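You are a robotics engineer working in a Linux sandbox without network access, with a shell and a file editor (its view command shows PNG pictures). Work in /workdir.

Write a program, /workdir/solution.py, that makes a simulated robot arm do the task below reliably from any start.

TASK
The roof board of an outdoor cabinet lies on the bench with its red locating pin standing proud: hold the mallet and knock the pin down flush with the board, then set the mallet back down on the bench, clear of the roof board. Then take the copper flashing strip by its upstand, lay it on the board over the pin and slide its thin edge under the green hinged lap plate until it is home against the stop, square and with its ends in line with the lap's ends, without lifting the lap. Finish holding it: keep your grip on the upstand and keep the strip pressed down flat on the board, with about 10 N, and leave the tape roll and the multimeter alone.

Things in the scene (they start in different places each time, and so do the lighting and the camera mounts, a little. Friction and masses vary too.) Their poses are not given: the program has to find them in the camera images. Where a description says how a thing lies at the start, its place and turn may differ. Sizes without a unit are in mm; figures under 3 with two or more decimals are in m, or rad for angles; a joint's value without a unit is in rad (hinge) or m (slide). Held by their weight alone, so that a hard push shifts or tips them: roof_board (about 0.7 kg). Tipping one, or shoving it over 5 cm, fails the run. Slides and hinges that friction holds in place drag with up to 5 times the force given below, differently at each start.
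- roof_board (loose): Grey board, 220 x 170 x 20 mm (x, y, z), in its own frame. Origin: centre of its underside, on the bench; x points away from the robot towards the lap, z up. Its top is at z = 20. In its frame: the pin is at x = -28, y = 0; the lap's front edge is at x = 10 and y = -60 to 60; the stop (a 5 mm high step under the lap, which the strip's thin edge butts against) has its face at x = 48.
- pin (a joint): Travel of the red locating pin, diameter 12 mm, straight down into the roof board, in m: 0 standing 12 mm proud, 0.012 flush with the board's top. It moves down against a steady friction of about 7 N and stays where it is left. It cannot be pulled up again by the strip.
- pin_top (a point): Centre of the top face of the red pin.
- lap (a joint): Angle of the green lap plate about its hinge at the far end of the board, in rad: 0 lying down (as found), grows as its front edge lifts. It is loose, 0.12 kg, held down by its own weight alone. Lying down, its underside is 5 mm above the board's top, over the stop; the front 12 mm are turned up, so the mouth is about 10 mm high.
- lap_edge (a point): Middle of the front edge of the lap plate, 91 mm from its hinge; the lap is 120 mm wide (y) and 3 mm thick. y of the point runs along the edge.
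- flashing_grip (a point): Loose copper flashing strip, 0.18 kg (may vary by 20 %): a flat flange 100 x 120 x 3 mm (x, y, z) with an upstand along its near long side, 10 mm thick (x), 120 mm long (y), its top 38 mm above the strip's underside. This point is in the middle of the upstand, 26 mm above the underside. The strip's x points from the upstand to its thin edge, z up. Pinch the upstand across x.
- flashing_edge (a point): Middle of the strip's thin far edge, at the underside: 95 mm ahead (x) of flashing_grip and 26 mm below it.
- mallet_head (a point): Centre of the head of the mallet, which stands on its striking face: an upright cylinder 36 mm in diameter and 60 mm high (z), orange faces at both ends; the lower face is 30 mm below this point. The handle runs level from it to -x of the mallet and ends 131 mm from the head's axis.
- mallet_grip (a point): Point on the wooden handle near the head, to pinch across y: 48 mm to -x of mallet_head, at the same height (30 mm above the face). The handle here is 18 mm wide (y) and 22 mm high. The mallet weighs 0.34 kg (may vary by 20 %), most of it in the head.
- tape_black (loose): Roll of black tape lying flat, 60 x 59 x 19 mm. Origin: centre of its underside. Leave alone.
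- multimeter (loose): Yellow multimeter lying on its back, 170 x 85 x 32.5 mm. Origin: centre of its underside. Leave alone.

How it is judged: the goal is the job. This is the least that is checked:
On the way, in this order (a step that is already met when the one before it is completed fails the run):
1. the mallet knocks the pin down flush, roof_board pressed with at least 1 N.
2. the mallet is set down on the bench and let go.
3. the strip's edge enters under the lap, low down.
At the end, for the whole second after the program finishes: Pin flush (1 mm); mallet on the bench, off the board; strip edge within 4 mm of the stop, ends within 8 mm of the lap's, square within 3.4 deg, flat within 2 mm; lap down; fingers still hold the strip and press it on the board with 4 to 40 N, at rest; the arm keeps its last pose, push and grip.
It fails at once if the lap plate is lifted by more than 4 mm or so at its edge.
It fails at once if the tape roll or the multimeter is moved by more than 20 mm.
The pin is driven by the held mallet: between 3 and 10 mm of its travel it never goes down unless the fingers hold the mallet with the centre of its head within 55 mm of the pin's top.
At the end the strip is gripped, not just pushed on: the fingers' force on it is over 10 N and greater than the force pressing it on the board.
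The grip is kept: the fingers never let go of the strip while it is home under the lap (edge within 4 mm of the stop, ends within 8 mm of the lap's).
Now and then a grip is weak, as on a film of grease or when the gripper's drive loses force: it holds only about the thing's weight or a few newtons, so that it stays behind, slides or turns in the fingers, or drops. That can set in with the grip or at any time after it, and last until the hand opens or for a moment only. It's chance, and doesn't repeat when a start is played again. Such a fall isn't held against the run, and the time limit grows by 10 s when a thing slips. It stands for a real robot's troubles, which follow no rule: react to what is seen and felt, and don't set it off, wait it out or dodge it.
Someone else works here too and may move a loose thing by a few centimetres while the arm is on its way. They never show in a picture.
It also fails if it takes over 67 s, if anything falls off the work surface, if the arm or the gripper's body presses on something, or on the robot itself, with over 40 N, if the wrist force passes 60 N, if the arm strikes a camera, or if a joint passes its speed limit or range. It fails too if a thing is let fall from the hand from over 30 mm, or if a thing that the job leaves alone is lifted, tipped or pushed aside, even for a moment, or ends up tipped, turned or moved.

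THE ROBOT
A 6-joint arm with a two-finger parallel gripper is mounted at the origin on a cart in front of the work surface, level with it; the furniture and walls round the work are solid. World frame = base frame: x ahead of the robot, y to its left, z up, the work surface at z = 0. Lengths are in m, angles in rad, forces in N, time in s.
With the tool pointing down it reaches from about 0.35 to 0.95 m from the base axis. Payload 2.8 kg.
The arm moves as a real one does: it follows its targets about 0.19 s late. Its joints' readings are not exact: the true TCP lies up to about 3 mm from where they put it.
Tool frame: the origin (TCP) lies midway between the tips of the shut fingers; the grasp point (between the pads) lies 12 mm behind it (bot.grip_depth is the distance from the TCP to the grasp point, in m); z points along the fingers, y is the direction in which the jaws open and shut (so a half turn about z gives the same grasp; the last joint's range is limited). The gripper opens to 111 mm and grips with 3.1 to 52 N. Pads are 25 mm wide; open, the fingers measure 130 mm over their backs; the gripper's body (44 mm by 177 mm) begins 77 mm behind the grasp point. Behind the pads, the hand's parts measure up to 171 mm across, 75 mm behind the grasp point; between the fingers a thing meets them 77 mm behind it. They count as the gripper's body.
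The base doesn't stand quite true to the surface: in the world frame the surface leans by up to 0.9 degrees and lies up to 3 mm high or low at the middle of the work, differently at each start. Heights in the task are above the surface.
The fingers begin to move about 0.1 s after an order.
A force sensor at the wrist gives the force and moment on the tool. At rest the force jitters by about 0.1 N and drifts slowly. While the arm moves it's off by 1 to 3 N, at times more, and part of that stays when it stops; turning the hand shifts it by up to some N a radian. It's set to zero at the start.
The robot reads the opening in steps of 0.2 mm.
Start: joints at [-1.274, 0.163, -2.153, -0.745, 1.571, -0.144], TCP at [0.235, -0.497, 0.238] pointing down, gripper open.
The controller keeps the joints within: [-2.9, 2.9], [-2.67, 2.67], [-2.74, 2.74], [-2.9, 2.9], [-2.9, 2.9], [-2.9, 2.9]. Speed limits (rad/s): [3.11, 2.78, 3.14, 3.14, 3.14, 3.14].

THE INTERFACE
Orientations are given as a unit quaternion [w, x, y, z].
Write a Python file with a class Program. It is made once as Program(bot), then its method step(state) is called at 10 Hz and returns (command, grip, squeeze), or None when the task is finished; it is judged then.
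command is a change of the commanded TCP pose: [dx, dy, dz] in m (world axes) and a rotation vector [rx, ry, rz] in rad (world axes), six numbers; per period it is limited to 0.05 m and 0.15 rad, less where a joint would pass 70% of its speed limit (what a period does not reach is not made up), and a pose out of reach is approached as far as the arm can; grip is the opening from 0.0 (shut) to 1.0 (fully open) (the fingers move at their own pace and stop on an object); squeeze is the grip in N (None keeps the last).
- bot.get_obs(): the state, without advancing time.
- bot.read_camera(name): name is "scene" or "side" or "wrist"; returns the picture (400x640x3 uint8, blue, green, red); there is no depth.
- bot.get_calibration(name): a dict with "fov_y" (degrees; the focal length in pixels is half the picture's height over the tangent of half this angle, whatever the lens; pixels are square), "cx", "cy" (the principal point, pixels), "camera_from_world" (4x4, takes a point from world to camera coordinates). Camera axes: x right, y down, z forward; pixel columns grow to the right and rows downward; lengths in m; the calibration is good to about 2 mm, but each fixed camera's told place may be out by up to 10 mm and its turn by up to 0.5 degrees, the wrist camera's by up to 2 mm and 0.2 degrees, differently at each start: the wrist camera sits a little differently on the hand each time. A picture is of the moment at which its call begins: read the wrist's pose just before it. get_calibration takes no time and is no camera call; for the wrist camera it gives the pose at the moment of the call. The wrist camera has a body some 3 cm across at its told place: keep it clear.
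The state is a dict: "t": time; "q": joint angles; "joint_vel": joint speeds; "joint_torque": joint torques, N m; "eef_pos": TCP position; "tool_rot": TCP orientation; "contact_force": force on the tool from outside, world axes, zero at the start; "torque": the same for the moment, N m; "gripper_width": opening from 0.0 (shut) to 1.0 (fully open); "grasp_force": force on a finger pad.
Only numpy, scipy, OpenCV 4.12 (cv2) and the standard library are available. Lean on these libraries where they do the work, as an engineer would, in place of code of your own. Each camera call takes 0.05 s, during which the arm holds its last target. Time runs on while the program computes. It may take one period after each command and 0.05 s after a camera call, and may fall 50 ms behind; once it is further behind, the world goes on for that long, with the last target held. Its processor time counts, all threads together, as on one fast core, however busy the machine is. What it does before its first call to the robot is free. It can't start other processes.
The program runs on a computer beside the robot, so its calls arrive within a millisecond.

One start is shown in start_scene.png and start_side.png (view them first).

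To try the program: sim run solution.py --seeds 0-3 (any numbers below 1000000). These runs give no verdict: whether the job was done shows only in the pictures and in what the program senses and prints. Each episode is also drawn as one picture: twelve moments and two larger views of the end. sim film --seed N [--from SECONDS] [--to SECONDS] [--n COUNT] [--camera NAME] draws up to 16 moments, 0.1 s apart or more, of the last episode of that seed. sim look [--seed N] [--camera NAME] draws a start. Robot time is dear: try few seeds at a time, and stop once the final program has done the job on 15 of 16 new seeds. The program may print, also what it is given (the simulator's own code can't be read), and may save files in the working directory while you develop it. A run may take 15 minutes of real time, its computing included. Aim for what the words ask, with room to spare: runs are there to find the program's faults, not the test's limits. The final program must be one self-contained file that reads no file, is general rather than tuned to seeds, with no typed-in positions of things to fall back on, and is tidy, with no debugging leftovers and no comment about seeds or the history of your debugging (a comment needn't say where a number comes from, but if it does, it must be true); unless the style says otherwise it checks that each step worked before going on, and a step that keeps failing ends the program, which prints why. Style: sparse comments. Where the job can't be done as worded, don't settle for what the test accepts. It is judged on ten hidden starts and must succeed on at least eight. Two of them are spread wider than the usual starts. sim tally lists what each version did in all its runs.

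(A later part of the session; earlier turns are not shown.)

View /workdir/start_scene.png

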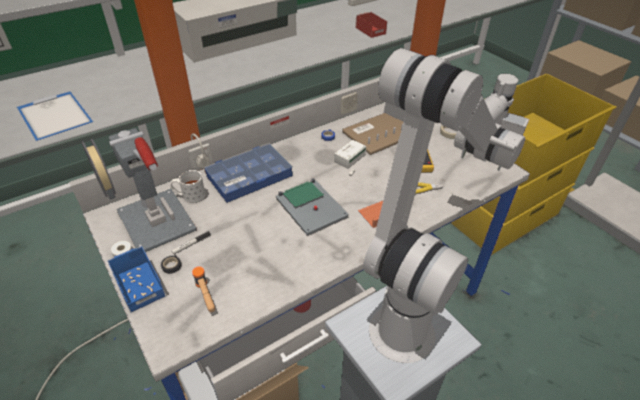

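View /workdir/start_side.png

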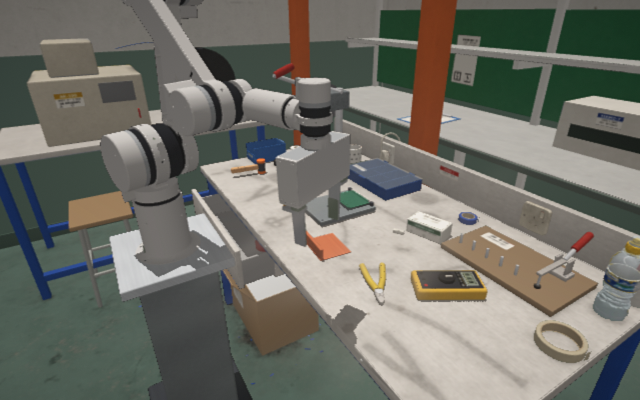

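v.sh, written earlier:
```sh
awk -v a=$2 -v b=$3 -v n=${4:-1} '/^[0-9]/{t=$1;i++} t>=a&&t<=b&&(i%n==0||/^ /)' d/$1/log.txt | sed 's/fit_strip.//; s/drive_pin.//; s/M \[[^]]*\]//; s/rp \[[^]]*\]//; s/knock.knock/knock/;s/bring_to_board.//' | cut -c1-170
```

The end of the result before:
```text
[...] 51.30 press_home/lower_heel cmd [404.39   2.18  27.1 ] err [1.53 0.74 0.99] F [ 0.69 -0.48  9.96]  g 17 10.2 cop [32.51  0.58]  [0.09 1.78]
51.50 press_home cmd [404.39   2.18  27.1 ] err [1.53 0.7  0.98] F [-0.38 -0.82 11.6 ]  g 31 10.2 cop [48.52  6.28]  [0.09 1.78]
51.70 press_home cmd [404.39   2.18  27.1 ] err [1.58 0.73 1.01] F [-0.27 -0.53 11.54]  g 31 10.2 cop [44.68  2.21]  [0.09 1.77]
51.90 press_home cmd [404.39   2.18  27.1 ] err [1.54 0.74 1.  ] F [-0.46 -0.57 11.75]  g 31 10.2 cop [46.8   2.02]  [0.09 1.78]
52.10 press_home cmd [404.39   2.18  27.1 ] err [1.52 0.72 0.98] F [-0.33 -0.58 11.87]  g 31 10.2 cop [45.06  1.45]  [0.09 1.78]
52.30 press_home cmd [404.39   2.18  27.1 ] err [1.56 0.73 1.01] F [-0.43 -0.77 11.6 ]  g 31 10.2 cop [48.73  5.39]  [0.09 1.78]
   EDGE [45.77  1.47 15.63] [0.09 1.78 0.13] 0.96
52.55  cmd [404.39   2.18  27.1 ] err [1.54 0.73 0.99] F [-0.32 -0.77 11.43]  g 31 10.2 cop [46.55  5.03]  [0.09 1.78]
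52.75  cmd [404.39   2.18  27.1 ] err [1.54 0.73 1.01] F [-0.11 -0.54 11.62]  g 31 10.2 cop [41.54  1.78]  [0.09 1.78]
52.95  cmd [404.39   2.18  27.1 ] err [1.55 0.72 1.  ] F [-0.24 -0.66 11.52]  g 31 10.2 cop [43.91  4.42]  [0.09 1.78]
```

```bash
cd /workdir; sh v.sh r9211 31.6 33.4 1 | cut -c1-160;  sh v.sh r9211 6.3 21 3 | cut -c1-140
```

```text
31.60 lay_strip/carry cmd [ 474.53 -225.85   29.57] err [ 0.91 -0.75 -7.57] F [ 0.15 -0.07  1.91]  g 52 9.7
31.70 lay_strip/carry cmd [ 474.53 -225.85   32.42] err [ -0.14   0.01 -10.69] F [ 0.17 -1.19  0.85]  g 52 9.7
   HELD 0.98 [-0.   -0.02 -0.13] [ 0.12 -0.    0.04] world [ 474.31 -224.95   11.52] [ 0.96  0.17 18.29]
31.80 lay_strip/carry cmd [ 472.49 -221.98   34.9 ] err [ 1.61 -3.64 -9.98] F [-1.14 -0.22  0.8 ]  g 52 9.7
31.95 lay_strip/carry cmd [ 466.5  -210.62   42.16] err [  8.75 -15.84  -9.7 ] F [0.74 0.02 1.39]  g 52 9.7
32.05 lay_strip/carry cmd [ 456.99 -192.55   51.63] err [ 16.9  -31.61 -17.19] F [ 0.7  -1.17  2.86]  g 52 9.7
   HELD 0.98 [-0.02  0.02 -0.03] [ 0.05 -0.    0.01] world [ 469.59 -215.2    23.69] [ 1.08  0.45 17.64]
32.15 lay_strip/carry cmd [ 444.59 -169.01   51.63] err [ 24.88 -46.91 -14.65] F [ 1.26 -0.75 -0.38]  g 52 9.7
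32.30 lay_strip/carry cmd [ 430.15 -141.59   51.63] err [ 30.76 -56.65  -3.28] F [ 0.79 -1.24  0.7 ]  g 52 9.7
32.40 lay_strip/carry cmd [ 414.66 -112.16   51.61] err [ 38.18 -70.49   0.45] F [ 0.53 -0.76  1.1 ]  g 52 9.7
   HELD 0.98 [-0.08 -0.09  0.18] [-0.19 -0.   -0.13] world [ 438.64 -158.52   37.7 ] [ 1.05  3.42 13.95]
32.50 lay_strip/carry cmd [399.16 -82.74  51.59] err [ 40.02 -76.25  -0.8 ] F [-1.31 -0.62  3.1 ]  g 52 9.7
32.65 lay_strip/carry cmd [384.72 -55.32  51.56] err [ 35.4  -67.11  -0.74] F [ 0.64 -0.99  1.9 ]  g 52 9.7
32.75 lay_strip/carry cmd [372.32 -31.77  51.53] err [ 36.08 -68.49  -0.67] F [ 1.2  -0.83  0.99]  g 52 9.7
   HELD 0.97 [0.08 0.1  0.98] [ 0.38 -0.   -0.13] world [393.81 -74.    38.57] [1.42 7.53 8.76]
32.85 lay_strip/carry cmd [362.81 -13.7   51.5 ] err [ 32.17 -60.83  -0.68] F [ 2.98 -3.16  8.63]  g 52 9.7
33.00 lay_strip/carry cmd [356.83  -2.35  51.49] err [ 22.99 -39.59   1.38] F [ 2.39 -1.63 12.52]  g 53 9.9
33.10 lay_strip/carry cmd [354.79   1.53  51.48] err [ 17.3  -28.14   2.01] F [ 1.54 -1.93 14.67]  g 54 9.9
   HELD 0.98 [ 0.06 -0.01 -0.07] [ 0.22 -0.    0.07] world [362.08 -12.86  40.1 ] [ 0.36 10.02  5.16]
33.20 lay_strip/carry cmd [354.79   1.53  51.48] err [  9.14 -14.64   1.86] F [-0.01  0.49  2.87]  g 52 9.7
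33.35 lay_strip/carry cmd [354.79   1.53  51.48] err [ 2.42 -3.42  1.42] F [0.75 1.26 1.82]  g 52 9.7
6.40 pick/move cmd [541.53 291.08  23.26] err [ 0.22 -0.15 -9.72] F [0.11 0.8  0.42]  g 12 17.9
6.70 pick/move cmd [541.53 291.08  26.76] err [ 1.37  0.22 -4.49] F [ 0.07 -0.67 -0.88]  g 12 17.9
   LOST 0.96 [ -2.43  -0.19 -15.72] [ 0.    0.34 -0.18]
7.05 recover/halt cmd [543.16 291.57  28.14] err [-0.02 -0.12  0.29] F [-0.23  1.45  0.46]  g 12 17.9
7.35 recover/halt cmd [543.16 291.57  28.14] err [-0.16 -0.16  0.22] F [-0.15  1.42  0.61]  g 12 17.9
7.70 recover/release cmd [542.97 291.38  28.33] err [ 0.   -0.   -0.01] F [ 0.04 -0.96 -0.68]  g 0 25.4
8.00 pick/rise/move cmd [543.02 291.19  43.  ] err [  0.12   0.05 -14.42] F [-0.25 -1.64 -0.89]  g 0 49.7
8.30 pick/rise/move cmd [543.02 291.19  83.15] err [ -0.34  -0.16 -35.72] F [ 0.26  0.37 -1.5 ]  g 0 50.0
8.60 pick/move cmd [541.01 291.84  87.09] err [ 3.28 -0.14 -1.67] F [-0.09 -2.08  0.06]  g 0 50.0
8.90 pick/move cmd [541.01 291.84  87.09] err [ 0.55 -1.24 -0.96] F [ 0.19 -0.99 -0.77]  g 0 50.0
   SPOT mallet True 0.95 [577.19 288.75  -2.8 ] [-0.05  0.17 -4.31] 
9.25 pick/move cmd [541.51 291.67  58.37] err [-0.38 -0.03 28.66] F [ 0.02 -0.89 -0.09]  g 0 50.0
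9.55 pick/move cmd [542.23 291.43  16.86] err [-0.6   0.42 38.86] F [-0.43 -1.13 -0.83]  g 0 50.0
9.85 pick/move cmd [542.29 291.4   13.2 ] err [-5.28 -1.31  1.61] F [-0.05 -1.19 -0.82]  g 0 50.0
   SPOT mallet True 0.95 [576.64 289.21  -3.59] [-0.    0.25 -4.26] 
10.20 pick/close cmd [542.29 291.4   13.2 ] err [-0.1   0.64  1.65] F [-0.05 -1.17 -0.64]  g 0 50.0
10.50 pick/close cmd [542.29 291.4   13.2 ] err [-0.24  0.59  0.47] F [-0.54 -1.21 -0.7 ]  g 0 18.3
   HELD 0.97 [-0.2   0.27 -0.11] [0.08 0.36 0.  ] world [576.46 289.51  -3.69] [ 0.07  0.61 -4.22]
10.85 pick/move cmd [542.29 291.4   23.7 ] err [ -0.26   0.64 -10.07] F [-1.25 -2.3   2.78]  g 52 17.7
11.15 pick/move cmd [542.29 291.4   27.2 ] err [ 0.93  1.52 -4.74] F [ 0.08 -0.72 -3.46]  g 52 17.7
   HELD 0.97 [ 0.01  0.02 -0.08] [0.03 0.   0.  ] world [580.07 290.29  12.56] [ 0.37  0.26 -4.27]
11.50 knock/carry cmd [535.69 278.31  28.95] err [ 8.1  13.56 -0.49] F [-0.04 -0.77 -4.3 ]  g 52 17.7 proud 12.00
   HELD 0.97 [ 0.01 -0.04  0.16] [ 0.03  0.09 -0.  ] world [570.5  279.7    8.73] [-0.01  1.21 -5.96]
11.85 knock/carry cmd [504.56 216.56  28.79] err [25.19 50.96 -0.4 ] F [-1.53 -0.33 -5.36]  g 52 17.7 proud 12.00
   HELD 0.97 [ 0.01 -0.03  0.17] [ 0.01  0.05 -0.  ] world [545.67 223.49  11.21] [ -0.04   0.68 -16.7 ]
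12.20 knock/carry cmd [460.81 129.78  55.55] err [ 34.11  69.41 -19.28] F [ 1.55  0.03 -5.24]  g 52 17.7 proud 12.00
   HELD 0.97 [-0.08 -0.01  0.09] [0.02 0.08 0.  ] world [501.84 132.06  37.18] [  0.07   0.08 -34.19]
12.55 knock/carry cmd [423.53  55.83  55.35] err [30.43 57.98  0.59] F [ 0.97 -2.39 -2.73]  g 52 17.7 proud 12.00
   HELD 0.97 [-0.08 -0.04 -0.04] [ 0.01  0.21 -0.  ] world [456.2   45.51  42.12] [  0.28  -0.32 -51.06]
12.90 knock/carry cmd [408.99  26.99  55.27] err [12.71 20.63  3.76] F [-0.55 -2.14 -4.51]  g 52 17.7 proud 12.00
   HELD 0.97 [-0.08  0.01  0.  ] [0.05 0.16 0.  ] world [429.85   1.1   40.45] [  0.2   -0.45 -59.95]
   HELD 0.97 [-0.   -0.06  0.26] [0.03 0.13 0.  ] world [426.88  -2.58  39.5 ] [  0.07  -0.41 -60.73]
   SPOT board True 0.97 [449.75   8.58  -2.64] [0.06 0.09 4.02] 
13.25 knock/land/move cmd [408.91  28.58  51.79] err [ 0.96 -0.72  4.15] F [0. 0. 0.]  g 52 17.7 proud 12.00
13.60 knock/land/move cmd [408.83  30.18  48.32] err [ 0.52 -3.1   3.47] F [-0.05  0.34 -0.42]  g 52 17.7 proud 12.00
13.90 knock/land/touch_down cmd [408.83  30.18  47.32] err [-0.8  -1.04  0.65] F [ 0.26 -0.09  0.35]  g 52 17.7 proud 12.00
14.20 knock/land/touch_down cmd [408.83  30.18  45.82] err [-0.2  -0.12  2.27] F [-0.08 -0.22  0.46]  g 52 17.7 proud 12.00
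14.50 knock/land/touch_down cmd [408.83  30.18  44.32] err [-0.91  0.08  1.53] F [ 0.12 -0.2   0.56]  g 52 17.7 proud 12.00
14.80 knock cmd [408.83  30.18  55.43] err [ -0.71   0.07 -10.02] F [-1.14 -1.07  3.24]  g 52 17.7 proud 12.00
15.10 knock cmd [408.83  30.18  40.43] err [ 2.36 -0.25 11.69] F [0.96 0.69 1.33]  g 52 17.7 proud 12.00
15.40 knock cmd [408.83  30.18  40.43] err [ 0.68 -0.09  0.25] F [ 1.36  0.01 10.53]  g 52 17.7 proud 12.00
   HELD 0.97 [ 0.05  0.12 -0.18] [ 0.03 -0.19  0.  ] world [426.52  -0.5   24.18] [  0.06  -0.76 -60.97]
15.75 knock cmd [408.83  30.18  50.74] err [ 0.73 -0.12 -9.83] F [ 0.12 -0.24  0.75]  g 52 17.7 proud 7.30
16.05 knock cmd [408.83  30.18  36.47] err [ 3.45 -0.42 11.5 ] F [-0.2  -0.8   1.87]  g 52 17.7 proud 7.30
16.35 knock cmd [408.83  30.18  36.47] err [-0.32 -0.04  0.1 ] F [ 1.59 -0.16 10.05]  g 52 17.7 proud 7.30
   HELD 0.97 [0.07 0.04 0.06] [ 0.03 -0.14  0.  ] world [425.47  -0.48  20.29] [ -0.02  -0.66 -60.98]
16.70 knock cmd [408.83  30.18  46.62] err [-0.25 -0.01 -9.81] F [0.34 0.15 1.19]  g 52 17.7 proud 3.19
17.00 knock cmd [408.83  30.18  34.49] err [ 2.25 -0.27  9.43] F [-0.42  0.36  0.67]  g 52 17.7 proud 3.19
17.30 knock cmd [408.83  30.18  34.49] err [-0.55  0.03  0.43] F [ 1.86  0.7  10.49]  g 52 17.7 proud 3.19
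   HELD 0.97 [ 0.12  0.11 -0.18] [ 0.03 -0.24  0.  ] world [425.33  -0.39  18.41] [ -0.    -0.76 -60.97]
17.65 knock cmd [408.83  30.18  33.14] err [-0.44  0.01  1.86] F [-0.24  0.64  8.42]  g 52 17.7 proud 1.54
   HELD 0.97 [0.06 0.01 0.04] [ 0.03 -0.15  0.  ] world [425.29  -0.41  17.99] [  0.04  -0.7  -60.97]
18.00 knock cmd [408.83  30.18  31.79] err [-0.54  0.03  1.95] F [ 1.23  1.84 12.39]  g 52 17.7 proud 1.54
18.30 inspect_pin/inspect_pin/carry cmd [408.83  30.18  43.05] err [-0.31  0.02 -9.72] F [-5.09  3.4  26.39]  g 52 17.7
   HELD 0.97 [-0.01  0.08 -0.22] [0.02 0.03 0.  ] world [423.81  -0.17  17.83] [ -0.32  -0.29 -60.97]
18.65 inspect_pin/inspect_pin/carry cmd [408.64  29.24  54.75] err [ 1.85  0.72 -8.3 ] F [ 0.02  1.12 -0.11]  g 52 17.7
   HELD 0.97 [-0.07  0.1  -0.21] [0.04 0.03 0.  ] world [427.59  -0.39  38.39] [  0.24  -0.68 -60.53]
19.00 inspect_pin/inspect_pin/carry cmd [405.94  15.99  54.79] err [ 2.57 13.69 -0.04] F [ 0.93  0.45 -0.2 ]  g 52 17.7
   HELD 0.97 [-0.1   0.11 -0.31] [0.02 0.09 0.  ] world [426.33  -5.46  37.15] [ -0.4   -0.23 -52.66]
19.35 inspect_pin/inspect_pin/carry cmd [401.    -8.23  54.88] err [ 3.74 21.92  0.79] F [-0.46  0.29  0.52]  g 52 17.7
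   HELD 0.97 [-0.04  0.1  -0.21] [ 0.02  0.07 -0.  ] world [430.18 -20.19  38.94] [ -0.24  -0.2  -36.14]
19.70 inspect_pin/inspect_pin/carry cmd [399.12 -34.43  54.98] err [ 1.21 23.2   0.46] F [-1.71 -1.75  0.84]  g 52 17.7
   HELD 0.97 [-0.05  0.09 -0.23] [ 0.01 -0.08 -0.  ] world [432.59 -35.76  38.55] [ -0.2   -0.08 -16.59]
20.05 inspect_pin/inspect_pin/carry cmd [396.93 -52.52  55.04] err [ 1.59 16.17  0.39] F [-0.32  0.29  0.19]  g 52 17.7
   HELD 0.97 [ 0.08  0.02 -0.03] [ 0.03 -0.08  0.  ] world [432.31 -47.57  38.64] [-0.1   0.   -1.46]
20.40 inspect_pin/inspect_pin/carry cmd [396.32 -56.3   55.05] err [0.64 4.39 0.39] F [-0.04 -0.96  0.43]  g 52 17.7
   HELD 0.97 [ 0.06  0.01 -0.03] [ 0.03 -0.07  0.  ] world [431.25 -52.38  38.62] [ 0.   -0.02  3.87]
20.75 put_mallet_back/carry cmd [397.45 -53.65  55.05] err [-1.08 -2.03  0.33] F [-0.2  -0.05  0.39]  g 52 17.7
   HELD 0.97 [ 0.02  0.09 -0.12] [ 0.05 -0.01  0.  ] world [431.49 -50.44  38.52] [0.1  0.03 3.43]
```

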